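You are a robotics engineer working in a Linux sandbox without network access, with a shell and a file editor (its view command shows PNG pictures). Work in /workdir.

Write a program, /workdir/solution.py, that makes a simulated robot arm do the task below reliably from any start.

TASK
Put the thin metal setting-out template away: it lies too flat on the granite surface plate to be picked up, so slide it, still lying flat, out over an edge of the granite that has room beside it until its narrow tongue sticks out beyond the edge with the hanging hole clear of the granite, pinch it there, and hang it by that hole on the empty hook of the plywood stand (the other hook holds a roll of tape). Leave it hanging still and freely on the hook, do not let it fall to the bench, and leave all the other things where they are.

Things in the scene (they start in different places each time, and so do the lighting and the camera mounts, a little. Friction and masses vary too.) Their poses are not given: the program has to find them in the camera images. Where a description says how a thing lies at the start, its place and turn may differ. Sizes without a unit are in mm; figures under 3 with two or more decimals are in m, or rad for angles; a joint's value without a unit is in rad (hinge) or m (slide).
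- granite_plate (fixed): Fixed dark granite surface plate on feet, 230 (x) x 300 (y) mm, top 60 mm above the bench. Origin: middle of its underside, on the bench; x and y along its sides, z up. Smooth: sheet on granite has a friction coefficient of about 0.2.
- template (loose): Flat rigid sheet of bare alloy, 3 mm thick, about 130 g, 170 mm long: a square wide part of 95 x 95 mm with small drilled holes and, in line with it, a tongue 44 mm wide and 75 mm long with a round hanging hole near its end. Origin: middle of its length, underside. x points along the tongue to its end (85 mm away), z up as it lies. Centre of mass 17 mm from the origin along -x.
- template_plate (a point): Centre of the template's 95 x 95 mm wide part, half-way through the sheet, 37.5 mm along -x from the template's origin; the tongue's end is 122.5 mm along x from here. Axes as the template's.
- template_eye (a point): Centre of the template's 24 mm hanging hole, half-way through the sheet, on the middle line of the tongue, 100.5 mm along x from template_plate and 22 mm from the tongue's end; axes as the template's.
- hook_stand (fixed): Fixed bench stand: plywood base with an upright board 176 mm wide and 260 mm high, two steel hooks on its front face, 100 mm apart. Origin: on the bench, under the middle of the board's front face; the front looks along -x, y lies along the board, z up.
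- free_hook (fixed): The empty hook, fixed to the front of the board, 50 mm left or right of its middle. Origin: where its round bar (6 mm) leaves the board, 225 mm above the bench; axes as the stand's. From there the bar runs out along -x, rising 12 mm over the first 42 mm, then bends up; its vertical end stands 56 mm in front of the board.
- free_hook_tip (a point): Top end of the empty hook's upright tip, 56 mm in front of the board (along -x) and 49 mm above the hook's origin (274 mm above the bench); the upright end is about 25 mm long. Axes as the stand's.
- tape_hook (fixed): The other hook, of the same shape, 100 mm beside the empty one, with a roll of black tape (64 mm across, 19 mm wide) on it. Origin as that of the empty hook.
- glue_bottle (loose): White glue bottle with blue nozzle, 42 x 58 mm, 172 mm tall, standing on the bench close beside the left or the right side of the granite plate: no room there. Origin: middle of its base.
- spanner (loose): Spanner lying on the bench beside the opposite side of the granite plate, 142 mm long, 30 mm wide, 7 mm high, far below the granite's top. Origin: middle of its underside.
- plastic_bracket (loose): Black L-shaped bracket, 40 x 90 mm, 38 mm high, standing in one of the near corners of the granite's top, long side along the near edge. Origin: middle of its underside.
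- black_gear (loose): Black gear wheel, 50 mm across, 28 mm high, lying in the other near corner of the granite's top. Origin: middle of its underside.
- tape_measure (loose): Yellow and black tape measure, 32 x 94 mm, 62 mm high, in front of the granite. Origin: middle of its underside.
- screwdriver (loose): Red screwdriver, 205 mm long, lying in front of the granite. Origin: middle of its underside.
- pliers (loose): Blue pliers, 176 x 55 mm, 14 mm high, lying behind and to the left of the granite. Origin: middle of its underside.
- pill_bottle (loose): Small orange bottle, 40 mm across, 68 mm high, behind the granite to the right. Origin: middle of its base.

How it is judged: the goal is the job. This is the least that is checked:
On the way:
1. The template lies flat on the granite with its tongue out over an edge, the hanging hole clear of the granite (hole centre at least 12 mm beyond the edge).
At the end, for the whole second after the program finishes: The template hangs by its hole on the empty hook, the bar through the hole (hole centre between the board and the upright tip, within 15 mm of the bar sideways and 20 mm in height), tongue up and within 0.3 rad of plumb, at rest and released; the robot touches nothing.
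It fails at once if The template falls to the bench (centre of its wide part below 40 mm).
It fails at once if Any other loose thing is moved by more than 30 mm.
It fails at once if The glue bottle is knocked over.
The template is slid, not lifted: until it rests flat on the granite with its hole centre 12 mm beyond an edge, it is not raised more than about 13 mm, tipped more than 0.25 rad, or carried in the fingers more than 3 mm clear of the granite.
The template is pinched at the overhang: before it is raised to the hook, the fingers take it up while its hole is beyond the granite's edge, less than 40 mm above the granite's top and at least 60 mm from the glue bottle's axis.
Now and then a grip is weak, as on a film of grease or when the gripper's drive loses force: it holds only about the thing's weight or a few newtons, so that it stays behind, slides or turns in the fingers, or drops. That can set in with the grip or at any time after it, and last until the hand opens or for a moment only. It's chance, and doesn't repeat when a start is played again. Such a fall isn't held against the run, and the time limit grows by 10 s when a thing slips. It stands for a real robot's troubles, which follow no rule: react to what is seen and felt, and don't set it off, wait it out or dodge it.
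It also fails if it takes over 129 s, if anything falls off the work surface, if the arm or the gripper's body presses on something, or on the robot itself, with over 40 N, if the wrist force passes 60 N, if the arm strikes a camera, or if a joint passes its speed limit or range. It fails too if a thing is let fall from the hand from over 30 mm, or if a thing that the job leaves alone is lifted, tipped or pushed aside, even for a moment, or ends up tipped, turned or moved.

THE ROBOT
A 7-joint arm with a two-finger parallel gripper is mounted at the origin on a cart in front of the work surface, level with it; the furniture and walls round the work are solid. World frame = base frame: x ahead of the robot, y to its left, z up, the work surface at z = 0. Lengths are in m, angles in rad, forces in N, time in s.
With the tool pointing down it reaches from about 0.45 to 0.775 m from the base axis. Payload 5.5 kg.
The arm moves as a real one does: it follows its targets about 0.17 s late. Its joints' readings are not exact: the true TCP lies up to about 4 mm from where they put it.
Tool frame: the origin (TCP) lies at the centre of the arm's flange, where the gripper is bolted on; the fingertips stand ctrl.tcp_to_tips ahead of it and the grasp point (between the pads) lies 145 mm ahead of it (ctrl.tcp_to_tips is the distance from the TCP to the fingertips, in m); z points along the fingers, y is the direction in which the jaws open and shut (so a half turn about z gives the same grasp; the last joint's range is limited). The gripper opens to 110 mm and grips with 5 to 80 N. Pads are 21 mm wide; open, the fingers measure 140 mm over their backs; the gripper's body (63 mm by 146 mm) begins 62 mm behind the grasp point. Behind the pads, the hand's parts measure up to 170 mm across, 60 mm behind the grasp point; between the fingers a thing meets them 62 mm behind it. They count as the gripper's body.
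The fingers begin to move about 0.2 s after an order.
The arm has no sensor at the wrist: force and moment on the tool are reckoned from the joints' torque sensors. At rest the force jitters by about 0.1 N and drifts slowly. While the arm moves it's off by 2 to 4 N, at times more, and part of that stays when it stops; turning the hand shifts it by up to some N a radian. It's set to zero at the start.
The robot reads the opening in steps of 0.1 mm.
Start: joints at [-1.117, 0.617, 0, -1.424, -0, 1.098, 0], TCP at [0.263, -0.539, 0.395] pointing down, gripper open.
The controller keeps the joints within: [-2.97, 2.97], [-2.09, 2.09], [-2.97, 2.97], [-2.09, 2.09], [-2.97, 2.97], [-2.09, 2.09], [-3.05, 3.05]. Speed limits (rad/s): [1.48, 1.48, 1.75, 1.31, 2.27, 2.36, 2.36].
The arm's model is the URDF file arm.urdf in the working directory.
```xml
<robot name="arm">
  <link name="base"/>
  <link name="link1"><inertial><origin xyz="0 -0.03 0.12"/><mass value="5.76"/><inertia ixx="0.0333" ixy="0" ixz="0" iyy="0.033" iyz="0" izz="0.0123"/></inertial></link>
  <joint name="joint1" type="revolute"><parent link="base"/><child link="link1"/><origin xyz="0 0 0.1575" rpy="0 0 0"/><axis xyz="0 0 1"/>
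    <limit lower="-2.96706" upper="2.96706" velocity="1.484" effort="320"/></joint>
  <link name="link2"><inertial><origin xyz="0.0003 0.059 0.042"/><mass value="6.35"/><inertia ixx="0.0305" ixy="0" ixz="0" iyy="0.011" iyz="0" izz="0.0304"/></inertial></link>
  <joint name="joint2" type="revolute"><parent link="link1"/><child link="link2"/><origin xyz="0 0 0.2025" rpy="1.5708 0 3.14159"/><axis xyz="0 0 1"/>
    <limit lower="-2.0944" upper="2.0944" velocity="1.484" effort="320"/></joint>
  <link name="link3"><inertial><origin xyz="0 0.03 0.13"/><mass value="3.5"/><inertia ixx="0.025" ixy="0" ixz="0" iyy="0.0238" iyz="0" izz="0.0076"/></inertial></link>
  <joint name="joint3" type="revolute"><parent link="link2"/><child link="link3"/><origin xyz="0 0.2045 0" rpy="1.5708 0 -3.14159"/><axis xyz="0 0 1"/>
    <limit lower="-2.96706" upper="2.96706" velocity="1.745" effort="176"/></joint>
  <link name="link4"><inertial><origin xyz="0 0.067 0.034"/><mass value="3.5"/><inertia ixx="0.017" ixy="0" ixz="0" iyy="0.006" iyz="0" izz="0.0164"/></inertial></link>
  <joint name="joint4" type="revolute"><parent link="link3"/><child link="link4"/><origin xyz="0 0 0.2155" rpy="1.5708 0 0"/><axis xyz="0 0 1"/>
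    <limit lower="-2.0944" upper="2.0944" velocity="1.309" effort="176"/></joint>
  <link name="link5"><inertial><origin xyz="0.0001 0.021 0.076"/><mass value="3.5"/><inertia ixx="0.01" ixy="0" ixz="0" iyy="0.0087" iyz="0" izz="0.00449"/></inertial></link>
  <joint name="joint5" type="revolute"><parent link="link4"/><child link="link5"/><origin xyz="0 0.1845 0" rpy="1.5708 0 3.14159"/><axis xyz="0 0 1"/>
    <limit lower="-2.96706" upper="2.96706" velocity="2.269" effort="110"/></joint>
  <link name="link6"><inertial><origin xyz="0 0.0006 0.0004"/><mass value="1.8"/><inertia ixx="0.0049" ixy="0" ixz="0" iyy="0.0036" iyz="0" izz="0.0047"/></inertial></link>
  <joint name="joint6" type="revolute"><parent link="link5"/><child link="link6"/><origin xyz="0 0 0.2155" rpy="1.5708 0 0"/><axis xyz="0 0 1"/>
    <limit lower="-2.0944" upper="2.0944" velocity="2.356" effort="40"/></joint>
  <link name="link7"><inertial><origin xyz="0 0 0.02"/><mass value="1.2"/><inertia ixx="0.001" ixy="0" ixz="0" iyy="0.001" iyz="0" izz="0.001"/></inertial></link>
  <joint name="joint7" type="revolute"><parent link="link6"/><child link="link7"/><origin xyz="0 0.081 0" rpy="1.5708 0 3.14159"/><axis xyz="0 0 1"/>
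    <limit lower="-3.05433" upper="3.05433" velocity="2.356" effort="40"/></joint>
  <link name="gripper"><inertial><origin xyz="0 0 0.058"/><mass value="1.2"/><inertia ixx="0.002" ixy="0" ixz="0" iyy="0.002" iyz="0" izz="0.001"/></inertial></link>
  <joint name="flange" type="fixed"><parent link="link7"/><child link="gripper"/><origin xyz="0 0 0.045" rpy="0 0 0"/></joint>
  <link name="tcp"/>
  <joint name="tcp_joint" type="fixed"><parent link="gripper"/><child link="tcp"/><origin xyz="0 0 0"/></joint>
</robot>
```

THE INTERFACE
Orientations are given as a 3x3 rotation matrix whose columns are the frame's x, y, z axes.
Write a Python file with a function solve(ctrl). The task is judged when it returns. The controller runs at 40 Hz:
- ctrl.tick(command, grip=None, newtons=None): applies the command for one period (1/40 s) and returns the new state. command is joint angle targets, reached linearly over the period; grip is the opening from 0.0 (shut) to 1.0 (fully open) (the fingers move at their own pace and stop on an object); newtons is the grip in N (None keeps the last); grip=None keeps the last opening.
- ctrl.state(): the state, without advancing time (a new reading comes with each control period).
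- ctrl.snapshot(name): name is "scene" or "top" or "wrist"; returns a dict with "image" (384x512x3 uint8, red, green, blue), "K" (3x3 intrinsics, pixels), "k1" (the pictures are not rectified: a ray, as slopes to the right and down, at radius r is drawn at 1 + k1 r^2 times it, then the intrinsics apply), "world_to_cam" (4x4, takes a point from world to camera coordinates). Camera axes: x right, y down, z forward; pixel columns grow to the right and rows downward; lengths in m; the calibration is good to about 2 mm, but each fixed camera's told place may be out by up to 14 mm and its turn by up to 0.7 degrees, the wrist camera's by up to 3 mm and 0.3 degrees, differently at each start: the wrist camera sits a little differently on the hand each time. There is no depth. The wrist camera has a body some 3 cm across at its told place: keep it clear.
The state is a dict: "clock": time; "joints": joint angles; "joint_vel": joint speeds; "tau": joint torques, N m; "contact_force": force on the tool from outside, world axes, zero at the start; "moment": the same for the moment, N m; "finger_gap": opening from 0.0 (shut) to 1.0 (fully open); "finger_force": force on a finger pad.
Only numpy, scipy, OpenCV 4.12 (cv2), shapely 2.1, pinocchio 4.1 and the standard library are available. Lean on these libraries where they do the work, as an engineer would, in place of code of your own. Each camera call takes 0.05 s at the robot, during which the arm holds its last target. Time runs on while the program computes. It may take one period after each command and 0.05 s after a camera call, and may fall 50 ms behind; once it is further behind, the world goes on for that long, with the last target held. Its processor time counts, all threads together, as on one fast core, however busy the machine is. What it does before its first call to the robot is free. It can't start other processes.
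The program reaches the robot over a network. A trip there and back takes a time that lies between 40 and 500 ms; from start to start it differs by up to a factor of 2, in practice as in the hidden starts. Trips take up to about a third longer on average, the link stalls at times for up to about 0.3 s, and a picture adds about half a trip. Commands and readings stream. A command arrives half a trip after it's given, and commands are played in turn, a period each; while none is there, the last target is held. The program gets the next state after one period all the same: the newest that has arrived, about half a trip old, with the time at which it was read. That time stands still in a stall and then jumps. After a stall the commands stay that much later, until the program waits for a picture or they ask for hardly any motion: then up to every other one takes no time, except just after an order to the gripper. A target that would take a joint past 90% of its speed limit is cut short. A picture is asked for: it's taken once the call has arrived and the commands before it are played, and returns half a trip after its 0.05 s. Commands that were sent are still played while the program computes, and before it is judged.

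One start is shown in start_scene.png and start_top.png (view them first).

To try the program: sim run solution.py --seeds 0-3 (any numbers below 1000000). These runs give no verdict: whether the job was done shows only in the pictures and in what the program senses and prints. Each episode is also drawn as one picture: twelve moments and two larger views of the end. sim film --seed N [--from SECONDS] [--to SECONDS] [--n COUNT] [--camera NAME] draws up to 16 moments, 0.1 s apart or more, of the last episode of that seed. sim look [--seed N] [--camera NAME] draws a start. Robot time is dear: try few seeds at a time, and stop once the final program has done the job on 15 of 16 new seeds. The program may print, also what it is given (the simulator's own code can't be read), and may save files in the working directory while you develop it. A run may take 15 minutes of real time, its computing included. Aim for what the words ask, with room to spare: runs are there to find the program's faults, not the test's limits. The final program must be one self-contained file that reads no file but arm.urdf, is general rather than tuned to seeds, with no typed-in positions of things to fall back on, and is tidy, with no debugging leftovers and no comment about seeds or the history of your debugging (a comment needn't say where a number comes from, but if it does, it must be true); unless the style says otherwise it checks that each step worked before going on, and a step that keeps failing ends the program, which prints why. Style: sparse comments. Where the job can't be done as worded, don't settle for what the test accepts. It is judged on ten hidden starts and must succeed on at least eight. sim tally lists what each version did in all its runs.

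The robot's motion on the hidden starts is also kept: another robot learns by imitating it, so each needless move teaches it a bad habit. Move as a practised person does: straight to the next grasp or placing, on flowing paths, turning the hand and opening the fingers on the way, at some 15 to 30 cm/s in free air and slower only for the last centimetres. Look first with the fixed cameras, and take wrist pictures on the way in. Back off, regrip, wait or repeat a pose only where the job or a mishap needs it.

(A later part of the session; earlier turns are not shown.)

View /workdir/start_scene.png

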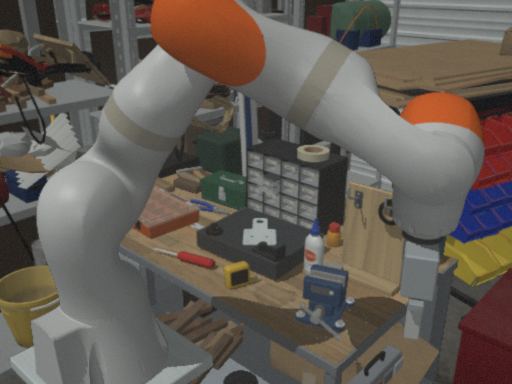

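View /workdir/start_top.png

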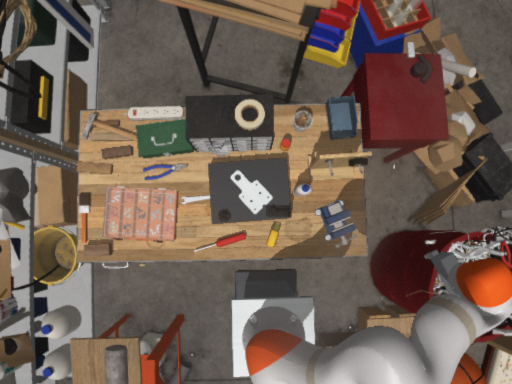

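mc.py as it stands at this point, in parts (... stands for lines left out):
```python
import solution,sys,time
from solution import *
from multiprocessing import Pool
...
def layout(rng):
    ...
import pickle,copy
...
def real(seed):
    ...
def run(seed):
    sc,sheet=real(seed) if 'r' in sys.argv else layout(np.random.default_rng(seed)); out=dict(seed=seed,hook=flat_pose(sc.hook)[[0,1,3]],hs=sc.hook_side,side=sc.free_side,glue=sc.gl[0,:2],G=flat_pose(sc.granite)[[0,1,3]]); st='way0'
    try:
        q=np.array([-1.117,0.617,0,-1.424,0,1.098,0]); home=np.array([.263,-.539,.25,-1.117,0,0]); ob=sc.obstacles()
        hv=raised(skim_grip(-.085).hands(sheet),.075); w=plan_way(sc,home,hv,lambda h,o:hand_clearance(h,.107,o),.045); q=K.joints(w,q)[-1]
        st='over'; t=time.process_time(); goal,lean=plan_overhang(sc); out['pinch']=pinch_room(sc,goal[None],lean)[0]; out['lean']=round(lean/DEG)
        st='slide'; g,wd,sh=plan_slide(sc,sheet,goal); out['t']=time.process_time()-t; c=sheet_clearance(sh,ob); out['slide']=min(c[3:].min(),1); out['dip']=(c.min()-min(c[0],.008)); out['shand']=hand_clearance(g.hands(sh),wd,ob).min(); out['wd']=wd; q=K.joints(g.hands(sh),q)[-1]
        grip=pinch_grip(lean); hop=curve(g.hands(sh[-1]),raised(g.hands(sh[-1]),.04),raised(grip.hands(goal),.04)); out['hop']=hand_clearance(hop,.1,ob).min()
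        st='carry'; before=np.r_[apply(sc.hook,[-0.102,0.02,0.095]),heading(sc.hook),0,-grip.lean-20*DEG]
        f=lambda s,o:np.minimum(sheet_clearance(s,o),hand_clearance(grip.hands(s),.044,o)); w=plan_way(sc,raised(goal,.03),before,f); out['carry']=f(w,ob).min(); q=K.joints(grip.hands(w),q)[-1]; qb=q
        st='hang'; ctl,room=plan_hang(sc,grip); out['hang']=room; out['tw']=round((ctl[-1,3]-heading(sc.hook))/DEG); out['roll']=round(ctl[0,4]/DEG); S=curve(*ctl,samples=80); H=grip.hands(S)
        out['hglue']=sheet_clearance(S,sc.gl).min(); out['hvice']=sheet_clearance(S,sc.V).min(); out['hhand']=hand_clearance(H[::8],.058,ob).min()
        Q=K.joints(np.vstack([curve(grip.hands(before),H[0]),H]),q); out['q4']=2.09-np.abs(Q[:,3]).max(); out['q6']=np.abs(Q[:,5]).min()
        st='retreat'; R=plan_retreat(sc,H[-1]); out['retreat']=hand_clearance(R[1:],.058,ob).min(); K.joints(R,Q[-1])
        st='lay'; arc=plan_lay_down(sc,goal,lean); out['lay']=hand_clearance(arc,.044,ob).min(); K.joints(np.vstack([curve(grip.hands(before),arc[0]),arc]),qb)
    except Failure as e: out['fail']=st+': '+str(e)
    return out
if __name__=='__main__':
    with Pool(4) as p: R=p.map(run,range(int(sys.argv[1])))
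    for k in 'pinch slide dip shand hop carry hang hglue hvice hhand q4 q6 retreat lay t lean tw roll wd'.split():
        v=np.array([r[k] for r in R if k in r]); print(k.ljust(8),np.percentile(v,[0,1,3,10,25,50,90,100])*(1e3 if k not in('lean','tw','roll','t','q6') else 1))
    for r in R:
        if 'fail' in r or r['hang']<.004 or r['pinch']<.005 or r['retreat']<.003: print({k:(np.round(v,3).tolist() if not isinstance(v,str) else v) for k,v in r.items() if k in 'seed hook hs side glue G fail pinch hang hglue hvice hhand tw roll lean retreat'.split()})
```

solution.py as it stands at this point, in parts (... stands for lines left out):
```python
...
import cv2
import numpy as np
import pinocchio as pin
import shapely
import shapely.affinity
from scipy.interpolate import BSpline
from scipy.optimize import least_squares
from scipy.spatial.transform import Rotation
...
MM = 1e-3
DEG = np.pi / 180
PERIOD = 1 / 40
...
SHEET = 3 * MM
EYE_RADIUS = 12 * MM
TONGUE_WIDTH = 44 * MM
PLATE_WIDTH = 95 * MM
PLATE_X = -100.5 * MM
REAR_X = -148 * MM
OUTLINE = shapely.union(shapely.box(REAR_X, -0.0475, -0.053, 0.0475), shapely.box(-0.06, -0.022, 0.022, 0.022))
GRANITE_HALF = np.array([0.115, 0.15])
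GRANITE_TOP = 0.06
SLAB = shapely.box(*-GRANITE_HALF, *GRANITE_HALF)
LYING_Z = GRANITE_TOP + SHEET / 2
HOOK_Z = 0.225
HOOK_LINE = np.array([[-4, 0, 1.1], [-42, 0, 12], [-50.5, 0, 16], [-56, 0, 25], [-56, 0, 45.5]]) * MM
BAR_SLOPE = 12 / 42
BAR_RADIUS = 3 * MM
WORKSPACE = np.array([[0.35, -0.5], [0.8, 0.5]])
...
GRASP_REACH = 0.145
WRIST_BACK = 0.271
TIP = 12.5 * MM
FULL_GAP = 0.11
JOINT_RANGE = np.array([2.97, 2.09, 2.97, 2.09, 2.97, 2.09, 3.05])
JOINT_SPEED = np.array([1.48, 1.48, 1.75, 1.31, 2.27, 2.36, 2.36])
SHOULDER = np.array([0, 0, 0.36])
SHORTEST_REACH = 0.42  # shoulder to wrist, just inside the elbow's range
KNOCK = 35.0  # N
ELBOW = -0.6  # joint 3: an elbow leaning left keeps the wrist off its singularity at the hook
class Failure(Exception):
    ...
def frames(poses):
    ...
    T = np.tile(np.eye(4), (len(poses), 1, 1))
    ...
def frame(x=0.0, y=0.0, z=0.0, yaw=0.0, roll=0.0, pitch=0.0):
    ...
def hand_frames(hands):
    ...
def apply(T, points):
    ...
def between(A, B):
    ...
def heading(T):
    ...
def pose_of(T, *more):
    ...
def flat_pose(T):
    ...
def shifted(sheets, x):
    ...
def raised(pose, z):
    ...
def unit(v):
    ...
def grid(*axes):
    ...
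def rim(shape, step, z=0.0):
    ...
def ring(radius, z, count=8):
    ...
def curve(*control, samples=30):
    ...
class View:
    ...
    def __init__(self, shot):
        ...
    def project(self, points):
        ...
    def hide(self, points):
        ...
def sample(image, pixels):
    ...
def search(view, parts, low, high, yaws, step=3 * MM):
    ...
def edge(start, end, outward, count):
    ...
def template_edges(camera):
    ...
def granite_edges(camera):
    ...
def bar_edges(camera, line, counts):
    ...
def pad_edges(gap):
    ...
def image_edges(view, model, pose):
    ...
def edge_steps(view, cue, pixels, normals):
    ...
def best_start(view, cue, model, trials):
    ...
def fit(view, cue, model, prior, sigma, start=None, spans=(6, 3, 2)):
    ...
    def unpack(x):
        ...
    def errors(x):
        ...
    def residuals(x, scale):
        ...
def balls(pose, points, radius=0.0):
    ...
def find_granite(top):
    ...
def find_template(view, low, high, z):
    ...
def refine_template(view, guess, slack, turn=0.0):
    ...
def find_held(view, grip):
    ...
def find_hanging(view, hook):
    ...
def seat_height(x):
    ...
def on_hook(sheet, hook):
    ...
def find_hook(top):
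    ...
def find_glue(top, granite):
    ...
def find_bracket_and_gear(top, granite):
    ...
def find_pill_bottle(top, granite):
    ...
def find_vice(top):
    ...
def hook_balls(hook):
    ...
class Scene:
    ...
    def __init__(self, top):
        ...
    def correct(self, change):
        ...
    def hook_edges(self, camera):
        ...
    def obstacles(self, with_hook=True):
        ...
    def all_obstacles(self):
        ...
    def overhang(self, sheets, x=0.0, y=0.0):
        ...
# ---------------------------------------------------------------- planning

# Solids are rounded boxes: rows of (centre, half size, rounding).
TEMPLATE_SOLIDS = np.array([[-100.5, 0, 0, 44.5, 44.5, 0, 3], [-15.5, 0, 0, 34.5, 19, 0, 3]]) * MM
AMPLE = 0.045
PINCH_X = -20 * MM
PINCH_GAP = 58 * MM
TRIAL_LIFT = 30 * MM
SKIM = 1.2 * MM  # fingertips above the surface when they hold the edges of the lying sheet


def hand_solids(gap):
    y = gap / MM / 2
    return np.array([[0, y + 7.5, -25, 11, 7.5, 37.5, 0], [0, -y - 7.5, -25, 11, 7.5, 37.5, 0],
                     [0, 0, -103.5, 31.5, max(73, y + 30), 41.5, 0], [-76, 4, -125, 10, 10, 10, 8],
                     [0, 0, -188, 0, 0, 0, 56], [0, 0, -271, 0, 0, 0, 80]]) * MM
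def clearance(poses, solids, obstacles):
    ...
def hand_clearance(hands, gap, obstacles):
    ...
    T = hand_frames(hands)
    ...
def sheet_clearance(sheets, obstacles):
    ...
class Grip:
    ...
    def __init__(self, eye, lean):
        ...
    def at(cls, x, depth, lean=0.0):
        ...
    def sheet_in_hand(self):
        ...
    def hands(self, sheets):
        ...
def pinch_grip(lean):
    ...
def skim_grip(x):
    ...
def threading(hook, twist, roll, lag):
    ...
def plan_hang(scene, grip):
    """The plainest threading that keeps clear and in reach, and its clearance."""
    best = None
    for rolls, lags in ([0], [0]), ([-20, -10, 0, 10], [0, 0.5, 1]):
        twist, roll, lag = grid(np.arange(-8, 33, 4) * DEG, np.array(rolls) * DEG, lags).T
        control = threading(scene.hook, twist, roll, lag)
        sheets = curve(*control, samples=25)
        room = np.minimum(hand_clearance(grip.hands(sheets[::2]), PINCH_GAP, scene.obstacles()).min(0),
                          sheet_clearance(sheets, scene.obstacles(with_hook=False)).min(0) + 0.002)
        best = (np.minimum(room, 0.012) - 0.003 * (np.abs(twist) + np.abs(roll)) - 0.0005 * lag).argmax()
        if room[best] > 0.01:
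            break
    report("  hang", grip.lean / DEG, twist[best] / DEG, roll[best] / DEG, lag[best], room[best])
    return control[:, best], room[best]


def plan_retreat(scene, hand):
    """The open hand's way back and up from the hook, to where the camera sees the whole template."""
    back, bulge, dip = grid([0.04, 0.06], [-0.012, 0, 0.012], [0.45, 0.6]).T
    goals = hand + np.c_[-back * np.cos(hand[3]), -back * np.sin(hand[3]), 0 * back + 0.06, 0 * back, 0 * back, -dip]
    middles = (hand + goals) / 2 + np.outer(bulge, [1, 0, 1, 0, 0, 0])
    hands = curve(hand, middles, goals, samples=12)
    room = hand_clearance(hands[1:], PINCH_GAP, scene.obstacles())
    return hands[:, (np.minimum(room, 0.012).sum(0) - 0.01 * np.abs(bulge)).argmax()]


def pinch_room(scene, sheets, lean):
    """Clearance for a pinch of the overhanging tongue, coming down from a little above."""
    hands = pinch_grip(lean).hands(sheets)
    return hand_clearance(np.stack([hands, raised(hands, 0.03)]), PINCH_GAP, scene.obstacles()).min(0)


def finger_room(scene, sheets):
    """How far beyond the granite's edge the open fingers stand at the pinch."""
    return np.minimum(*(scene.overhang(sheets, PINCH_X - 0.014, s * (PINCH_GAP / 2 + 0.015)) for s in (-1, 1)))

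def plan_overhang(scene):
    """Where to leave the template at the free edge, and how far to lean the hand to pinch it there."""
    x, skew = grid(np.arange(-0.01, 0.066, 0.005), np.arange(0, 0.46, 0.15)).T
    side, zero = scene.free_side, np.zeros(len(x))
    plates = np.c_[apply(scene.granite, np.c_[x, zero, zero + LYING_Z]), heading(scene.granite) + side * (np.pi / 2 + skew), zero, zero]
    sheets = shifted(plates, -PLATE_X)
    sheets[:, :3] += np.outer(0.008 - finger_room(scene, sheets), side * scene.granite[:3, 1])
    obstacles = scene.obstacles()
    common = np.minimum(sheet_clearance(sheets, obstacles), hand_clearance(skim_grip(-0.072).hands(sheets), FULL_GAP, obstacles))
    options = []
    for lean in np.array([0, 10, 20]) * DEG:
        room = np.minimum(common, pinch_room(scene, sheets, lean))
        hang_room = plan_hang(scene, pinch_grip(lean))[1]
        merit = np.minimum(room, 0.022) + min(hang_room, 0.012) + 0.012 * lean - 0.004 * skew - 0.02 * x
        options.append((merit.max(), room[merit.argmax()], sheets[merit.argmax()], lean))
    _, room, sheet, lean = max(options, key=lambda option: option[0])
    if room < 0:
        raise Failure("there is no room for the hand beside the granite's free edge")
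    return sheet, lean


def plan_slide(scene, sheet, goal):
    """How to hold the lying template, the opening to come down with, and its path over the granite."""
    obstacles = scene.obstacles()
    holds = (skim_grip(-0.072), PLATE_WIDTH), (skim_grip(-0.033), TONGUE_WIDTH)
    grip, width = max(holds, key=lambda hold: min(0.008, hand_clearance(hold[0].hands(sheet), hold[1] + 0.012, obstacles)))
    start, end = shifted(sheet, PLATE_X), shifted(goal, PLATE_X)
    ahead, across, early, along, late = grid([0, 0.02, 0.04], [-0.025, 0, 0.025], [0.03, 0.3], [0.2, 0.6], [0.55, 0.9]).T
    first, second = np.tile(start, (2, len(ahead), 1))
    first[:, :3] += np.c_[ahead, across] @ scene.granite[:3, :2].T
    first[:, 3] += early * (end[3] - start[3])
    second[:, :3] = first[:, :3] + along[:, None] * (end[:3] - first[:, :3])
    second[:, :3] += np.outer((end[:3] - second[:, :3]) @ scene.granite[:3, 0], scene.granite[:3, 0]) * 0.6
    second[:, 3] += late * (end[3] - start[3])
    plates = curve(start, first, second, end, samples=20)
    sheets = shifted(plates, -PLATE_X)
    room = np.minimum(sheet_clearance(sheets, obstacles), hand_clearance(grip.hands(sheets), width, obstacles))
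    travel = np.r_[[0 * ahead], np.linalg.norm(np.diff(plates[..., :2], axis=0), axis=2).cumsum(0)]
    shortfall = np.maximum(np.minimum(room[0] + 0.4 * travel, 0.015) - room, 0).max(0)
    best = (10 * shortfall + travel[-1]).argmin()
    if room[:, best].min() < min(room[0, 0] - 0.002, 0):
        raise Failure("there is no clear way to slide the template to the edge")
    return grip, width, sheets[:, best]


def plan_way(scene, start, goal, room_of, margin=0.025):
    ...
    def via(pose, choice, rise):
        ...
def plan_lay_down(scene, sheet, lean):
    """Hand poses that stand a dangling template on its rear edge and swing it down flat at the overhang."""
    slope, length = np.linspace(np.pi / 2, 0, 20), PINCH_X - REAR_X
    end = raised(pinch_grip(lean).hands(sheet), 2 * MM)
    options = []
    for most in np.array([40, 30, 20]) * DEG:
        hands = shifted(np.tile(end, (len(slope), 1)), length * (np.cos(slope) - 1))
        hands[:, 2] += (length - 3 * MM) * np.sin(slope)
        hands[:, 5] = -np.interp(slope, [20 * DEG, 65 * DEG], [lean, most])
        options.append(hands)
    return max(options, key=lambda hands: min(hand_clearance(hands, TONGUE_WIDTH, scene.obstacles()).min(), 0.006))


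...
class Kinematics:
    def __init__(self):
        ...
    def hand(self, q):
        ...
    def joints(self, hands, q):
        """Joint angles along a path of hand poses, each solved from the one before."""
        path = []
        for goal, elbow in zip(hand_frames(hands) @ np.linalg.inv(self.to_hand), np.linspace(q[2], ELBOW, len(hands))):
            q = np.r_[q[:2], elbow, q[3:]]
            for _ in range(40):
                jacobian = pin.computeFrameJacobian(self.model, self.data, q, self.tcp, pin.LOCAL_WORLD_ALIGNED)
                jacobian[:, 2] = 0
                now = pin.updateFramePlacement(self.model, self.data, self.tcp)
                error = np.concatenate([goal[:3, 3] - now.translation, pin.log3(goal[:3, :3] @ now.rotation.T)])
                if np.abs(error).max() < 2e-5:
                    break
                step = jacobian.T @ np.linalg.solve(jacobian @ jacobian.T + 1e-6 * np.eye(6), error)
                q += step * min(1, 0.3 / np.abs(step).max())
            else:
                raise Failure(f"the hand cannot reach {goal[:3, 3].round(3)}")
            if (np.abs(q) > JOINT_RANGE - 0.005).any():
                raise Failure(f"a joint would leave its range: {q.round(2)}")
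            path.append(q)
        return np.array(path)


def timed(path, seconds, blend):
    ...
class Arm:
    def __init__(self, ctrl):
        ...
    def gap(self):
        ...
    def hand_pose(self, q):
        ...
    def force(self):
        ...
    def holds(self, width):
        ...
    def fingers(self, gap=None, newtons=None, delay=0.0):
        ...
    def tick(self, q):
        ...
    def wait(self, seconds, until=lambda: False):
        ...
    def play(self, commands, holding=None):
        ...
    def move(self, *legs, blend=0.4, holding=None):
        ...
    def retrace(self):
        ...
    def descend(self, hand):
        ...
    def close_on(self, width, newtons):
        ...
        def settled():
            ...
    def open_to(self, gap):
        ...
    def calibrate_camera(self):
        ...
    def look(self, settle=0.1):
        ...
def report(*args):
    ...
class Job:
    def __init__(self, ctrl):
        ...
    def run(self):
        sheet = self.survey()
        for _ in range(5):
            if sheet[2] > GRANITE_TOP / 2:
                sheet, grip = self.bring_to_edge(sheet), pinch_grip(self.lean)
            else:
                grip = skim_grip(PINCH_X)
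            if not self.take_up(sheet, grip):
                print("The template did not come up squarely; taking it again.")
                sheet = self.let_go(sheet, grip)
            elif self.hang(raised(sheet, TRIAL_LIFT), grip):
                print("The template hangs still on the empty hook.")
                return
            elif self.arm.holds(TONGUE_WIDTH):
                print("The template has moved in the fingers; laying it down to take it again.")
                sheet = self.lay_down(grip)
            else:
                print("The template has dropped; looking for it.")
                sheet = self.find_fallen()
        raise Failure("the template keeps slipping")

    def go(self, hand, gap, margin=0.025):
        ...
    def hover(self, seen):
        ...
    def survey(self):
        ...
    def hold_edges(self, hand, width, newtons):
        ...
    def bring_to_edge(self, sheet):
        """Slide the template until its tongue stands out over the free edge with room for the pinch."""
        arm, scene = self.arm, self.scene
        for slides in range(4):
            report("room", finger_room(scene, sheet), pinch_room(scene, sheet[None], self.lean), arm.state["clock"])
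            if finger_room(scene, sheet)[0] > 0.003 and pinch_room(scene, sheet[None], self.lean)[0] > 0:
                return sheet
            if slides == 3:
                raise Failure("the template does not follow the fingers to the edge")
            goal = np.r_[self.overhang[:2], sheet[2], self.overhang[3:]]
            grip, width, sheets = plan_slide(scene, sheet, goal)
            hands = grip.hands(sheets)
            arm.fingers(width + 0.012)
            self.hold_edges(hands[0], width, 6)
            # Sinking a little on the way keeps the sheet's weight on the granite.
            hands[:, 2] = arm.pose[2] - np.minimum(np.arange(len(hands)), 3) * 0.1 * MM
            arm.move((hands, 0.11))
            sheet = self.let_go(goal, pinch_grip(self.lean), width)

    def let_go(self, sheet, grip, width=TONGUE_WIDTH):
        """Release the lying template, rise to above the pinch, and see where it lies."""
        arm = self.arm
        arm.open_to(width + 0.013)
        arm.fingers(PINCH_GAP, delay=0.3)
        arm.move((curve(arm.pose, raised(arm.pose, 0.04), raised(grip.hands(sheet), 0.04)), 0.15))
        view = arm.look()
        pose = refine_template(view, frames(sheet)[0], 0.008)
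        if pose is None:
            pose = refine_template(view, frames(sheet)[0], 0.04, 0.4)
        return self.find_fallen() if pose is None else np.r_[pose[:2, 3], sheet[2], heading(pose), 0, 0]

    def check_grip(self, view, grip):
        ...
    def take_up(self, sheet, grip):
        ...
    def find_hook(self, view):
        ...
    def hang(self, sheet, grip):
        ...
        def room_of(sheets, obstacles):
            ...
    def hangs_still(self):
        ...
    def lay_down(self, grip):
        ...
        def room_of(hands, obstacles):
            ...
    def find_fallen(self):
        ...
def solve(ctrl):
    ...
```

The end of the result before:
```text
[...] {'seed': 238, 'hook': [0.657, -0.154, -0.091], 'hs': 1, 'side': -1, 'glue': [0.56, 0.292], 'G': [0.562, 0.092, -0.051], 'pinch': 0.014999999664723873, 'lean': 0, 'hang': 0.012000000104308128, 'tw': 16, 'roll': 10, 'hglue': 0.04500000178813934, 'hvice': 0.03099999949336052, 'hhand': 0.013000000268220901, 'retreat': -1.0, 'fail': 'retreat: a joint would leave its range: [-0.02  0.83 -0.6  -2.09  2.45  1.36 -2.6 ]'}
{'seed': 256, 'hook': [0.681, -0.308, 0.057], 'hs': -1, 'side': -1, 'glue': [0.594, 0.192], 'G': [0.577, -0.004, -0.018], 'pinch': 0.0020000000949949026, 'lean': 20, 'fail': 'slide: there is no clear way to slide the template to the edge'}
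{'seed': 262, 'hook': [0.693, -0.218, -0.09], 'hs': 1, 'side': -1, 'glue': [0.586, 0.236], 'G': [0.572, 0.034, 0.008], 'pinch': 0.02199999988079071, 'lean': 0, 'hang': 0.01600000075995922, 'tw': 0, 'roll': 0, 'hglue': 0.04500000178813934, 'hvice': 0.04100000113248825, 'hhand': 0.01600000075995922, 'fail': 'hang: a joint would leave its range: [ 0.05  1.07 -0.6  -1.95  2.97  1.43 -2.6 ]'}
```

```bash
cd /workdir && python - <<'EOF'
s=open('solution.py').read()
def rep(old,new):
    global s
    assert s.count(old)==1,(s.count(old),old)
    s=s.replace(old,new)

rep('''        path = []
        for goal, elbow in zip(hand_frames(hands) @ np.linalg.inv(self.to_hand), np.linspace(q[2], ELBOW, len(hands))):
            q = np.r_[q[:2], elbow, q[3:]]
            for _ in range(40):
                jacobian = pin.computeFrameJacobian(self.model, self.data, q, self.tcp, pin.LOCAL_WORLD_ALIGNED)
                jacobian[:, 2] = 0
                now = pin.updateFramePlacement(self.model, self.data, self.tcp)
                error = np.concatenate([goal[:3, 3] - now.translation, pin.log3(goal[:3, :3] @ now.rotation.T)])
                if np.abs(error).max() < 2e-5:
                    break
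                step = jacobian.T @ np.linalg.solve(jacobian @ jacobian.T + 1e-6 * np.eye(6), error)
                q += step * min(1, 0.3 / np.abs(step).max())
''','''        def posture(q):
            """Joint 3 and its gradient, counted so that the elbow leans further as joint 5 nears its stop."""
            excess = max(q[4] - 2.5, 0)
            return q[2] + 3 * excess ** 2, [0, 0, 1, 0, 6 * excess, 0, 0]

        path = []
        goals = hand_frames(hands) @ np.linalg.inv(self.to_hand)
        for goal, wanted in zip(goals, np.linspace(posture(q)[0], ELBOW, len(hands))):
            for _ in range(40):
                elbow, gradient = posture(q)
                jacobian = pin.computeFrameJacobian(self.model, self.data, q, self.tcp, pin.LOCAL_WORLD_ALIGNED)
                now = pin.updateFramePlacement(self.model, self.data, self.tcp)
                error = np.concatenate([goal[:3, 3] - now.translation, pin.log3(goal[:3, :3] @ now.rotation.T),
                                        [wanted - elbow]])
                if np.abs(error).max() < 2e-5:
                    break
                jacobian = np.vstack([jacobian, gradient])
                step = jacobian.T @ np.linalg.solve(jacobian @ jacobian.T + 1e-6 * np.eye(7), error)
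                q = q + step * min(1, 0.3 / np.abs(step).max())
''')

rep('''    back, bulge, dip = grid([0.04, 0.06], [-0.012, 0, 0.012], [0.45, 0.6]).T
    goals = hand + np.c_[-back * np.cos(hand[3]), -back * np.sin(hand[3]), 0 * back + 0.06, 0 * back, 0 * back, -dip]
    middles = (hand + goals) / 2 + np.outer(bulge, [1, 0, 1, 0, 0, 0])
''','''    back, bulge, dip, early = grid([0.025, 0.04, 0.06], [-0.012, 0, 0.012], [0.45, 0.6], [0, 0.15]).T
    goals = shifted(np.tile(raised(hand, 0.06), (len(back), 1)), -back) - np.outer(dip, [0, 0, 0, 0, 0, 1])
    middles = (hand + goals) / 2 + np.outer(bulge, [1, 0, 1, 0, 0, 0]) - np.outer(early, [0, 0, 0, 0, 0, 1])
''')
rep("(np.minimum(room, 0.012).sum(0) - 0.01 * np.abs(bulge)).argmax()]","(np.minimum(room, 0.012).sum(0) - 0.01 * np.abs(bulge) - 0.001 * early + 0.005 * back).argmax()]")
rep("    best = None\n    for rolls","    for rolls")

rep('''def pinch_room(scene, sheets, lean):
    """Clearance for a pinch of the overhanging tongue, coming down from a little above."""
    hands = pinch_grip(lean).hands(sheets)
    return hand_clearance(np.stack([hands, raised(hands, 0.03)]), PINCH_GAP, scene.obstacles()).min(0)
''','''def grip_room(scene, sheets, grip, gap):
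    """Clearance for the open hand at a grip on the lying template and a little above it."""
    hands = grip.hands(sheets)
    return hand_clearance(np.stack([hands, raised(hands, LIFT)]), gap, scene.obstacles()).min(0)
''')
rep('''    x, skew = grid(np.arange(-0.01, 0.066, 0.005), np.arange(0, 0.46, 0.15)).T''','''    x, skew = grid(np.arange(-0.03, 0.066, 0.005), np.arange(0, 0.46, 0.15)).T''')
rep('''    obstacles = scene.obstacles()
    common = np.minimum(sheet_clearance(sheets, obstacles), hand_clearance(skim_grip(-0.072).hands(sheets), FULL_GAP, obstacles))
''','''    slide_room = np.max([grip_room(scene, sheets, skim_grip(at), FULL_GAP) for at, _ in EDGE_HOLDS[:3:2]], 0)
    common = np.minimum(sheet_clearance(sheets, scene.obstacles()), slide_room)
''')
rep("room = np.minimum(common, pinch_room(scene, sheets, lean))","room = np.minimum(common, grip_room(scene, sheets, pinch_grip(lean), PINCH_GAP))")
rep('''    holds = (skim_grip(-0.072), PLATE_WIDTH), (skim_grip(-0.033), TONGUE_WIDTH)
    grip, width = max(holds, key=lambda hold: min(0.008, hand_clearance(hold[0].hands(sheet), hold[1] + 0.012, obstacles)))
''','''    rooms = [grip_room(scene, np.array([sheet, goal]), skim_grip(at), width + 0.012).min() for at, width in EDGE_HOLDS]
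    at, width = EDGE_HOLDS[np.minimum(rooms, [0.015, 0.015, 0.015, 0.008]).argmax()]
    grip = skim_grip(at)
''')
rep('''TRIAL_LIFT = 30 * MM
''','''LIFT = 30 * MM
EDGE_HOLDS = (-72 * MM, PLATE_WIDTH), (-95 * MM, PLATE_WIDTH), (-120 * MM, PLATE_WIDTH), (-33 * MM, TONGUE_WIDTH)
''')
s=s.replace('TRIAL_LIFT','LIFT')
rep("np.array([40, 30, 20]) * DEG","np.array([40, 20, 0, -20]) * DEG")
rep('''            report("room", finger_room(scene, sheet), pinch_room(scene, sheet[None], self.lean), arm.state["clock"])
            if finger_room(scene, sheet)[0] > 0.003 and pinch_room(scene, sheet[None], self.lean)[0] > 0:
''','''            report("room", finger_room(scene, sheet), grip_room(scene, sheet, pinch_grip(self.lean), PINCH_GAP), arm.state["clock"])
            if finger_room(scene, sheet)[0] > 0.003 and grip_room(scene, sheet, pinch_grip(self.lean), PINCH_GAP) > 0:
''')
rep('''        arm.move((curve(arm.pose, raised(arm.pose, 0.04), raised(grip.hands(sheet), 0.04)), 0.15))
''','''        above = raised(grip.hands(sheet), LIFT)
        arm.move((curve(arm.pose, np.r_[arm.pose[:2], above[2:]], above), 0.15))
''')
open('solution.py','w').write(s)
m=open('mc.py').read()
m=m.replace("pinch_room(sc,goal[None],lean)[0]","float(grip_room(sc,goal,pinch_grip(lean),PINCH_GAP))")
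m=m.replace("hop=curve(g.hands(sh[-1]),raised(g.hands(sh[-1]),.04),raised(grip.hands(goal),.04)); out['hop']=hand_clearance(hop,.1,ob).min()","ab=raised(grip.hands(goal),LIFT); h0=g.hands(sh[-1]); hop=curve(h0,np.r_[h0[:2],ab[2:]],ab); out['hop']=min(hand_clearance(hop[:18],wd+.013,ob).min(),hand_clearance(hop[18:],.058,ob).min()); out['at']=g.eye[0]")
m=m.replace("roll wd'.split()","roll wd at q3 q5'.split()").replace("out['q6']=","out['q3']=Q[:,2].min(); out['q5']=Q[:,4].max(); out['q6']=")
m=m.replace("np.round(v,3).tolist()","np.round(np.asarray(v,float),3).tolist()").replace("or r['retreat']<.003","or r['retreat']<.003 or r['hop']<.003").replace("lean retreat'","lean retreat hop at'")
open('mc.py','w').write(m)
EOF
OMP_NUM_THREADS=1 OPENBLAS_NUM_THREADS=1 python mc.py 265 r
```

```text
pinch    [ 1.471  5.019  9.266 15.4   20.785 24.214 45.    45.   ]
slide    [ 4.562  6.843  7.279 12.503 14.581 15.779 20.355 26.762]
dip      [-3.438  0.     0.     0.     0.     4.772  9.832 18.762]
shand    [ 8.429 10.294 12.114 13.48  15.889 18.128 27.731 31.385]
hop      [-21.39   -9.184  -1.189   3.399   7.749  10.343  23.192  27.477]
carry    [-1.628 -0.178  7.034 12.971 21.054 25.366 39.788 45.   ]
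hang     [ 5.222  7.606  9.389 10.285 11.805 13.339 13.779 15.808]
hglue    [ 5.483  8.16   8.921 21.647 45.    45.    45.    45.   ]
hvice    [ 2.929  6.991  8.292 12.851 18.42  28.714 44.059 45.   ]
hhand    [ 7.626  9.269 10.021 10.907 12.848 14.564 15.056 16.987]
q4       [ 22.957  23.717  25.676  31.329  47.345 123.434 302.022 390.973]
q6       [0.134 0.181 0.23  0.423 0.55  0.631 0.77  0.905]
retreat  [-1000.        9.223    11.332    14.397    17.466    19.319    19.319    20.155]
lay      [-22.609 -17.151  -0.501  10.903  15.738  24.312  45.     45.   ]
t        [0.07  0.071 0.072 0.074 0.076 0.081 0.212 0.347]
lean     [ 0.  0.  0.  0. 20. 20. 20. 20.]
tw       [-4.  0.  0.  0.  0.  0. 16. 24.]
roll     [-20. -20. -20.  -6.   0.   0.   0.  10.]
wd       [44. 44. 44. 95. 95. 95. 95. 95.]
at       [-120. -120. -120. -120. -120.  -95.  -72.  -33.]
q3       [-800.871 -768.478 -720.971 -644.086 -600.52  -600.    -600.    -600.   ]
q5       [1999.64  2104.357 2183.027 2246.336 2317.28  2411.167 2621.196 2758.76 ]
{'seed': 21.0, 'hook': [0.621, -0.135, 0.02], 'hs': 1.0, 'side': -1.0, 'glue': [0.582, 0.314], 'G': [0.548, 0.115, -0.091], 'pinch': 0.013, 'lean': 10.0, 'hop': -0.001, 'at': -0.12, 'hang': 0.009, 'tw': 20.0, 'roll': 10.0, 'hglue': 0.045, 'hvice': 0.02, 'hhand': 0.009, 'retreat': -1.0}
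{'seed': 22.0, 'hook': [0.66, -0.17, 0.12], 'hs': 1.0, 'side': -1.0, 'glue': [0.556, 0.288], 'G': [0.56, 0.089, 0.03], 'pinch': 0.022, 'lean': 0.0, 'hop': 0.008, 'at': -0.095, 'hang': 0.012, 'tw': 4.0, 'roll': 0.0, 'hglue': 0.045, 'hvice': 0.029, 'hhand': 0.015, 'fail': 'hang: the hand cannot reach [ 0.487 -0.201  0.219]'}
{'seed': 25.0, 'hook': [0.644, -0.294, -0.08], 'hs': -1.0, 'side': -1.0, 'glue': [0.575, 0.26], 'G': [0.563, 0.062, -0.011], 'pinch': 0.015, 'lean': 20.0, 'hop': -0.001, 'at': -0.12, 'hang': 0.013, 'tw': 0.0, 'roll': 0.0, 'hglue': 0.045, 'hvice': 0.014, 'hhand': 0.015, 'retreat': 0.019}
{'seed': 30.0, 'hook': [0.669, -0.331, -0.12], 'hs': -1.0, 'side': -1.0, 'glue': [0.553, 0.277], 'G': [0.545, 0.077, 0.029], 'pinch': 0.028, 'lean': 20.0, 'hop': 0.003, 'at': -0.072, 'hang': 0.013, 'tw': 0.0, 'roll': 0.0, 'hglue': 0.045, 'hvice': 0.038, 'hhand': 0.015, 'retreat': 0.019}
{'seed': 31.0, 'hook': [0.669, -0.224, -0.1], 'hs': 1.0, 'side': -1.0, 'glue': [0.56, 0.229], 'G': [0.566, 0.035, 0.08], 'pinch': 0.019, 'lean': 0.0, 'hop': 0.009, 'at': -0.095, 'hang': 0.015, 'tw': 4.0, 'roll': 0.0, 'hglue': 0.045, 'hvice': 0.026, 'hhand': 0.015, 'fail': 'hang: the hand cannot reach [ 0.487 -0.216  0.243]'}
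{'seed': 35.0, 'hook': [0.633, -0.301, 0.04], 'hs': -1.0, 'side': -1.0, 'glue': [0.576, 0.28], 'G': [0.556, 0.084, -0.046], 'pinch': 0.022, 'lean': 0.0, 'hop': 0.013, 'at': -0.095, 'hang': 0.016, 'tw': 0.0, 'roll': 0.0, 'hglue': 0.045, 'hvice': 0.014, 'hhand': 0.016, 'fail': 'hang: the hand cannot reach [ 0.46  -0.308  0.208]'}
{'seed': 38.0, 'hook': [0.674, -0.216, -0.1], 'hs': 1.0, 'side': -1.0, 'glue': [0.539, 0.196], 'G': [0.531, 0.001, 0.059], 'pinch': 0.011, 'lean': 0.0, 'hop': 0.011, 'at': -0.072, 'hang': 0.015, 'tw': 4.0, 'roll': 0.0, 'hglue': 0.045, 'hvice': 0.029, 'hhand': 0.015, 'fail': 'hang: the hand cannot reach [ 0.491 -0.207  0.246]'}
{'seed': 44.0, 'hook': [0.669, -0.32, 0.06], 'hs': -1.0, 'side': -1.0, 'glue': [0.594, 0.192], 'G': [0.577, -0.004, -0.018], 'pinch': 0.005, 'lean': 20.0, 'hop': -0.02, 'at': -0.12, 'hang': 0.013, 'tw': 0.0, 'roll': 0.0, 'hglue': 0.045, 'hvice': 0.044, 'hhand': 0.015, 'retreat': 0.019}
{'seed': 55.0, 'hook': [0.69, -0.237, -0.067], 'hs': 1.0, 'side': -1.0, 'glue': [0.526, 0.233], 'G': [0.527, 0.032, 0.094], 'pinch': 0.023, 'lean': 10.0, 'hop': 0.017, 'at': -0.072, 'hang': 0.015, 'tw': 0.0, 'roll': 0.0, 'hglue': 0.045, 'hvice': 0.04, 'hhand': 0.015, 'fail': 'hang: the hand cannot reach [ 0.52  -0.226  0.241]'}
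{'seed': 74.0, 'hook': [0.623, -0.231, 0.037], 'hs': -1.0, 'side': -1.0, 'glue': [0.582, 0.314], 'G': [0.548, 0.115, -0.091], 'pinch': 0.013, 'lean': 20.0, 'hop': -0.005, 'at': -0.12, 'hang': 0.009, 'tw': 20.0, 'roll': -20.0, 'hglue': 0.045, 'hvice': 0.008, 'hhand': 0.009, 'retreat': 0.014}
{'seed': 75.0, 'hook': [0.651, -0.167, 0.138], 'hs': 1.0, 'side': -1.0, 'glue': [0.556, 0.288], 'G': [0.56, 0.089, 0.03], 'pinch': 0.017, 'lean': 0.0, 'hop': 0.004, 'at': -0.095, 'hang': 0.013, 'tw': 4.0, 'roll': 0.0, 'hglue': 0.045, 'hvice': 0.024, 'hhand': 0.016, 'fail': 'hang: the hand cannot reach [ 0.479 -0.201  0.21 ]'}
{'seed': 83.0, 'hook': [0.671, -0.227, -0.139], 'hs': 1.0, 'side': -1.0, 'glue': [0.553, 0.277], 'G': [0.545, 0.077, 0.029], 'pinch': 0.025, 'lean': 20.0, 'hop': 0.003, 'at': -0.072, 'hang': 0.013, 'tw': 0.0, 'roll': 0.0, 'hglue': 0.045, 'hvice': 0.025, 'hhand': 0.015, 'retreat': 0.019}
{'seed': 84.0, 'hook': [0.68, -0.219, -0.062], 'hs': 1.0, 'side': -1.0, 'glue': [0.56, 0.229], 'G': [0.566, 0.035, 0.08], 'pinch': 0.019, 'lean': 0.0, 'hop': 0.017, 'at': -0.072, 'hang': 0.016, 'tw': 0.0, 'roll': 0.0, 'hglue': 0.045, 'hvice': 0.032, 'hhand': 0.016, 'fail': 'hang: the hand cannot reach [ 0.497 -0.208  0.247]'}
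{'seed': 91.0, 'hook': [0.685, -0.209, -0.121], 'hs': 1.0, 'side': -1.0, 'glue': [0.539, 0.196], 'G': [0.531, 0.001, 0.059], 'pinch': 0.011, 'lean': 10.0, 'hop': 0.009, 'at': -0.072, 'hang': 0.015, 'tw': 0.0, 'roll': 0.0, 'hglue': 0.045, 'hvice': 0.036, 'hhand': 0.015, 'fail': 'hang: the hand cannot reach [ 0.514 -0.188  0.252]'}
{'seed': 97.0, 'hook': [0.668, -0.32, 0.108], 'hs': -1.0, 'side': -1.0, 'glue': [0.594, 0.192], 'G': [0.577, -0.004, -0.018], 'pinch': 0.005, 'lean': 20.0, 'hop': -0.021, 'at': -0.12, 'hang': 0.013, 'tw': 0.0, 'roll': 0.0, 'hglue': 0.045, 'hvice': 0.045, 'hhand': 0.015, 'retreat': 0.019}
{'seed': 102.0, 'hook': [0.682, -0.315, -0.14], 'hs': -1.0, 'side': -1.0, 'glue': [0.578, 0.231], 'G': [0.572, 0.029, 0.054], 'pinch': 0.022, 'lean': 10.0, 'hop': 0.022, 'at': -0.033, 'hang': 0.015, 'tw': 0.0, 'roll': 0.0, 'hglue': 0.045, 'hvice': 0.041, 'hhand': 0.015, 'fail': 'hang: the hand cannot reach [ 0.514 -0.291  0.234]'}
{'seed': 103.0, 'hook': [0.683, -0.234, -0.084], 'hs': 1.0, 'side': -1.0, 'glue': [0.586, 0.236], 'G': [0.572, 0.034, 0.008], 'pinch': 0.023, 'lean': 10.0, 'hop': 0.008, 'at': -0.095, 'hang': 0.015, 'tw': 0.0, 'roll': 0.0, 'hglue': 0.045, 'hvice': 0.034, 'hhand': 0.015, 'fail': 'hang: the hand cannot reach [ 0.512 -0.219  0.244]'}
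{'seed': 127.0, 'hook': [0.614, -0.14, 0.061], 'hs': 1.0, 'side': -1.0, 'glue': [0.582, 0.314], 'G': [0.548, 0.115, -0.091], 'pinch': 0.015, 'lean': 20.0, 'hop': -0.005, 'at': -0.12, 'hang': 0.01, 'tw': 20.0, 'roll': 0.0, 'hglue': 0.045, 'hvice': 0.013, 'hhand': 0.01, 'retreat': 0.012}
{'seed': 128.0, 'hook': [0.66, -0.172, 0.11], 'hs': 1.0, 'side': -1.0, 'glue': [0.556, 0.288], 'G': [0.56, 0.089, 0.03], 'pinch': 0.022, 'lean': 0.0, 'hop': 0.008, 'at': -0.095, 'hang': 0.013, 'tw': 4.0, 'roll': 0.0, 'hglue': 0.045, 'hvice': 0.028, 'hhand': 0.015, 'fail': 'hang: the hand cannot reach [ 0.486 -0.201  0.221]'}
{'seed': 131.0, 'hook': [0.646, -0.294, -0.115], 'hs': -1.0, 'side': -1.0, 'glue': [0.575, 0.26], 'G': [0.563, 0.062, -0.011], 'pinch': 0.018, 'lean': 20.0, 'hop': -0.001, 'at': -0.12, 'hang': 0.013, 'tw': 0.0, 'roll': 0.0, 'hglue': 0.045, 'hvice': 0.016, 'hhand': 0.015, 'retreat': 0.019}
{'seed': 136.0, 'hook': [0.67, -0.24, -0.133], 'hs': 1.0, 'side': -1.0, 'glue': [0.553, 0.277], 'G': [0.545, 0.077, 0.029], 'pinch': 0.027, 'lean': 20.0, 'hop': 0.003, 'at': -0.072, 'hang': 0.013, 'tw': 0.0, 'roll': 0.0, 'hglue': 0.045, 'hvice': 0.026, 'hhand': 0.015, 'retreat': 0.019}
{'seed': 144.0, 'hook': [0.653, -0.319, -0.141], 'hs': -1.0, 'side': -1.0, 'glue': [0.539, 0.196], 'G': [0.531, 0.001, 0.059], 'pinch': 0.011, 'lean': 0.0, 'hop': 0.011, 'at': -0.072, 'hang': 0.014, 'tw': 8.0, 'roll': 0.0, 'hglue': 0.045, 'hvice': 0.025, 'hhand': 0.014, 'fail': 'hang: the hand cannot reach [ 0.476 -0.315  0.22 ]'}
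{'seed': 150.0, 'hook': [0.673, -0.213, 0.043], 'hs': 1.0, 'side': -1.0, 'glue': [0.594, 0.192], 'G': [0.577, -0.004, -0.018], 'pinch': 0.005, 'lean': 20.0, 'hop': -0.004, 'at': -0.12, 'hang': 0.013, 'tw': 0.0, 'roll': 0.0, 'hglue': 0.045, 'hvice': 0.031, 'hhand': 0.015, 'retreat': 0.019}
{'seed': 156.0, 'hook': [0.677, -0.235, -0.163], 'hs': 1.0, 'side': -1.0, 'glue': [0.586, 0.236], 'G': [0.572, 0.034, 0.008], 'pinch': 0.025, 'lean': 0.0, 'hop': 0.024, 'at': -0.072, 'hang': 0.016, 'tw': 0.0, 'roll': 0.0, 'hglue': 0.045, 'hvice': 0.029, 'hhand': 0.016, 'fail': 'hang: the hand cannot reach [ 0.494 -0.205  0.255]'}
{'seed': 161.0, 'hook': [0.687, -0.237, -0.064], 'hs': 1.0, 'side': -1.0, 'glue': [0.526, 0.233], 'G': [0.527, 0.032, 0.094], 'pinch': 0.023, 'lean': 10.0, 'hop': 0.017, 'at': -0.072, 'hang': 0.015, 'tw': 0.0, 'roll': 0.0, 'hglue': 0.045, 'hvice': 0.037, 'hhand': 0.015, 'fail': 'hang: the hand cannot reach [ 0.516 -0.226  0.239]'}
{'seed': 164.0, 'hook': [0.655, -0.185, -0.034], 'hs': 1.0, 'side': -1.0, 'glue': [0.526, 0.261], 'G': [0.532, 0.064, 0.033], 'pinch': 0.022, 'lean': 0.0, 'hop': 0.013, 'at': -0.072, 'hang': 0.012, 'tw': 12.0, 'roll': 0.0, 'hglue': 0.045, 'hvice': 0.023, 'hhand': 0.013, 'fail': 'hang: the hand cannot reach [ 0.478 -0.21   0.214]'}
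{'seed': 176.0, 'hook': [0.637, -0.272, 0.017], 'hs': -1.0, 'side': -1.0, 'glue': [0.57, 0.28], 'G': [0.559, 0.078, -0.078], 'pinch': 0.016, 'lean': 20.0, 'hop': -0.001, 'at': -0.12, 'hang': 0.01, 'tw': 0.0, 'roll': 0.0, 'hglue': 0.045, 'hvice': 0.008, 'hhand': 0.015, 'retreat': 0.019}
{'seed': 180.0, 'hook': [0.627, -0.234, -0.009], 'hs': -1.0, 'side': -1.0, 'glue': [0.582, 0.314], 'G': [0.548, 0.115, -0.091], 'pinch': 0.016, 'lean': 20.0, 'hop': -0.001, 'at': -0.12, 'hang': 0.008, 'tw': 4.0, 'roll': 0.0, 'hglue': 0.045, 'hvice': 0.006, 'hhand': 0.012, 'retreat': 0.019}
{'seed': 181.0, 'hook': [0.662, -0.171, 0.13], 'hs': 1.0, 'side': -1.0, 'glue': [0.556, 0.288], 'G': [0.56, 0.089, 0.03], 'pinch': 0.024, 'lean': 0.0, 'hop': 0.008, 'at': -0.095, 'hang': 0.016, 'tw': 0.0, 'roll': 0.0, 'hglue': 0.045, 'hvice': 0.029, 'hhand': 0.017, 'fail': 'hang: the hand cannot reach [ 0.489 -0.193  0.227]'}
{'seed': 184.0, 'hook': [0.647, -0.285, -0.058], 'hs': -1.0, 'side': -1.0, 'glue': [0.575, 0.26], 'G': [0.563, 0.062, -0.011], 'pinch': 0.012, 'lean': 20.0, 'hop': -0.001, 'at': -0.12, 'hang': 0.013, 'tw': 0.0, 'roll': 0.0, 'hglue': 0.045, 'hvice': 0.015, 'hhand': 0.015, 'retreat': 0.019}
{'seed': 189.0, 'hook': [0.66, -0.331, -0.087], 'hs': -1.0, 'side': -1.0, 'glue': [0.553, 0.277], 'G': [0.545, 0.077, 0.029], 'pinch': 0.025, 'lean': 20.0, 'hop': 0.003, 'at': -0.072, 'hang': 0.013, 'tw': 0.0, 'roll': 0.0, 'hglue': 0.045, 'hvice': 0.036, 'hhand': 0.015, 'retreat': 0.019}
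{'seed': 190.0, 'hook': [0.651, -0.311, -0.085], 'hs': -1.0, 'side': -1.0, 'glue': [0.56, 0.229], 'G': [0.566, 0.035, 0.08], 'pinch': 0.001, 'lean': 20.0, 'hop': -0.001, 'at': -0.033, 'hang': 0.013, 'tw': 0.0, 'roll': 0.0, 'hglue': 0.045, 'hvice': 0.02, 'hhand': 0.015, 'retreat': 0.019}
{'seed': 197.0, 'hook': [0.682, -0.209, -0.093], 'hs': 1.0, 'side': -1.0, 'glue': [0.539, 0.196], 'G': [0.531, 0.001, 0.059], 'pinch': 0.009, 'lean': 10.0, 'hop': 0.007, 'at': -0.072, 'hang': 0.015, 'tw': 0.0, 'roll': 0.0, 'hglue': 0.045, 'hvice': 0.033, 'hhand': 0.015, 'fail': 'hang: the hand cannot reach [ 0.511 -0.193  0.25 ]'}
{'seed': 203.0, 'hook': [0.666, -0.331, 0.033], 'hs': -1.0, 'side': -1.0, 'glue': [0.594, 0.192], 'G': [0.577, -0.004, -0.018], 'pinch': 0.005, 'lean': 20.0, 'hop': -0.011, 'at': -0.12, 'hang': 0.013, 'tw': 0.0, 'roll': 0.0, 'hglue': 0.045, 'hvice': 0.045, 'hhand': 0.015, 'retreat': 0.019}
{'seed': 205.0, 'hook': [0.637, -0.17, -0.051], 'hs': 1.0, 'side': -1.0, 'glue': [0.588, 0.262], 'G': [0.556, 0.062, -0.04], 'pinch': 0.011, 'lean': 20.0, 'hop': -0.001, 'at': -0.12, 'hang': 0.01, 'tw': 16.0, 'roll': 0.0, 'hglue': 0.045, 'hvice': 0.017, 'hhand': 0.01, 'retreat': 0.014}
{'seed': 208.0, 'hook': [0.695, -0.23, -0.115], 'hs': 1.0, 'side': -1.0, 'glue': [0.578, 0.231], 'G': [0.572, 0.029, 0.054], 'pinch': 0.023, 'lean': 10.0, 'hop': 0.023, 'at': -0.033, 'hang': 0.015, 'tw': 0.0, 'roll': 0.0, 'hglue': 0.045, 'hvice': 0.042, 'hhand': 0.015, 'fail': 'hang: the hand cannot reach [ 0.525 -0.211  0.248]'}
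{'seed': 209.0, 'hook': [0.693, -0.223, -0.169], 'hs': 1.0, 'side': -1.0, 'glue': [0.586, 0.236], 'G': [0.572, 0.034, 0.008], 'pinch': 0.024, 'lean': 10.0, 'hop': 0.008, 'at': -0.095, 'hang': 0.015, 'tw': 0.0, 'roll': 0.0, 'hglue': 0.045, 'hvice': 0.039, 'hhand': 0.015, 'fail': 'hang: the hand cannot reach [ 0.523 -0.194  0.253]'}
{'seed': 225.0, 'hook': [0.648, -0.217, -0.087], 'hs': 1.0, 'side': -1.0, 'glue': [0.568, 0.229], 'G': [0.566, 0.035, -0.019], 'pinch': 0.014, 'lean': 0.0, 'hop': 0.015, 'at': -0.033, 'hang': 0.012, 'tw': 12.0, 'roll': 0.0, 'hglue': 0.045, 'hvice': 0.017, 'hhand': 0.013, 'fail': 'hang: the hand cannot reach [ 0.47  -0.232  0.22 ]'}
{'seed': 233.0, 'hook': [0.625, -0.244, 0.014], 'hs': -1.0, 'side': -1.0, 'glue': [0.582, 0.314], 'G': [0.548, 0.115, -0.091], 'pinch': 0.019, 'lean': 20.0, 'hop': -0.001, 'at': -0.12, 'hang': 0.011, 'tw': 12.0, 'roll': -20.0, 'hglue': 0.045, 'hvice': 0.008, 'hhand': 0.012, 'retreat': 0.016}
{'seed': 234.0, 'hook': [0.671, -0.274, 0.1], 'hs': -1.0, 'side': -1.0, 'glue': [0.556, 0.288], 'G': [0.56, 0.089, 0.03], 'pinch': 0.014, 'lean': 20.0, 'hop': 0.001, 'at': -0.095, 'hang': 0.013, 'tw': 0.0, 'roll': 0.0, 'hglue': 0.045, 'hvice': 0.026, 'hhand': 0.015, 'retreat': 0.019}
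{'seed': 239.0, 'hook': [0.668, -0.226, 0.091], 'hs': 1.0, 'side': -1.0, 'glue': [0.591, 0.205], 'G': [0.571, 0.009, -0.056], 'pinch': 0.02, 'lean': 0.0, 'hop': 0.02, 'at': -0.033, 'hang': 0.009, 'tw': -4.0, 'roll': 0.0, 'hglue': 0.045, 'hvice': 0.026, 'hhand': 0.012, 'fail': 'hang: the hand cannot reach [ 0.492 -0.232  0.235]'}
{'seed': 242.0, 'hook': [0.69, -0.235, -0.158], 'hs': 1.0, 'side': -1.0, 'glue': [0.553, 0.277], 'G': [0.545, 0.077, 0.029], 'pinch': 0.028, 'lean': 20.0, 'hop': 0.003, 'at': -0.072, 'hang': 0.013, 'tw': 0.0, 'roll': 0.0, 'hglue': 0.045, 'hvice': 0.038, 'hhand': 0.015, 'retreat': 0.019}
{'seed': 243.0, 'hook': [0.679, -0.217, -0.058], 'hs': 1.0, 'side': -1.0, 'glue': [0.56, 0.229], 'G': [0.566, 0.035, 0.08], 'pinch': 0.018, 'lean': 0.0, 'hop': 0.017, 'at': -0.072, 'hang': 0.016, 'tw': 0.0, 'roll': 0.0, 'hglue': 0.045, 'hvice': 0.032, 'hhand': 0.016, 'fail': 'hang: the hand cannot reach [ 0.497 -0.206  0.247]'}
{'seed': 247.0, 'hook': [0.639, -0.299, 0.048], 'hs': -1.0, 'side': -1.0, 'glue': [0.576, 0.28], 'G': [0.556, 0.084, -0.046], 'pinch': 0.022, 'lean': 0.0, 'hop': 0.013, 'at': -0.095, 'hang': 0.016, 'tw': 0.0, 'roll': 0.0, 'hglue': 0.045, 'hvice': 0.014, 'hhand': 0.016, 'fail': 'hang: the hand cannot reach [ 0.466 -0.307  0.208]'}
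{'seed': 256.0, 'hook': [0.681, -0.308, 0.057], 'hs': -1.0, 'side': -1.0, 'glue': [0.594, 0.192], 'G': [0.577, -0.004, -0.018], 'pinch': 0.005, 'lean': 20.0, 'hop': -0.008, 'at': -0.12, 'hang': 0.013, 'tw': 0.0, 'roll': 0.0, 'hglue': 0.045, 'hvice': 0.041, 'hhand': 0.015, 'retreat': 0.019}
{'seed': 261.0, 'hook': [0.682, -0.313, -0.152], 'hs': -1.0, 'side': -1.0, 'glue': [0.578, 0.231], 'G': [0.572, 0.029, 0.054], 'pinch': 0.022, 'lean': 10.0, 'hop': 0.022, 'at': -0.033, 'hang': 0.015, 'tw': 0.0, 'roll': 0.0, 'hglue': 0.045, 'hvice': 0.041, 'hhand': 0.015, 'fail': 'hang: the hand cannot reach [ 0.514 -0.287  0.237]'}
{'seed': 262.0, 'hook': [0.693, -0.218, -0.09], 'hs': 1.0, 'side': -1.0, 'glue': [0.586, 0.236], 'G': [0.572, 0.034, 0.008], 'pinch': 0.024, 'lean': 10.0, 'hop': 0.008, 'at': -0.095, 'hang': 0.015, 'tw': 0.0, 'roll': 0.0, 'hglue': 0.045, 'hvice': 0.041, 'hhand': 0.015, 'fail': 'hang: the hand cannot reach [ 0.523 -0.202  0.248]'}
```

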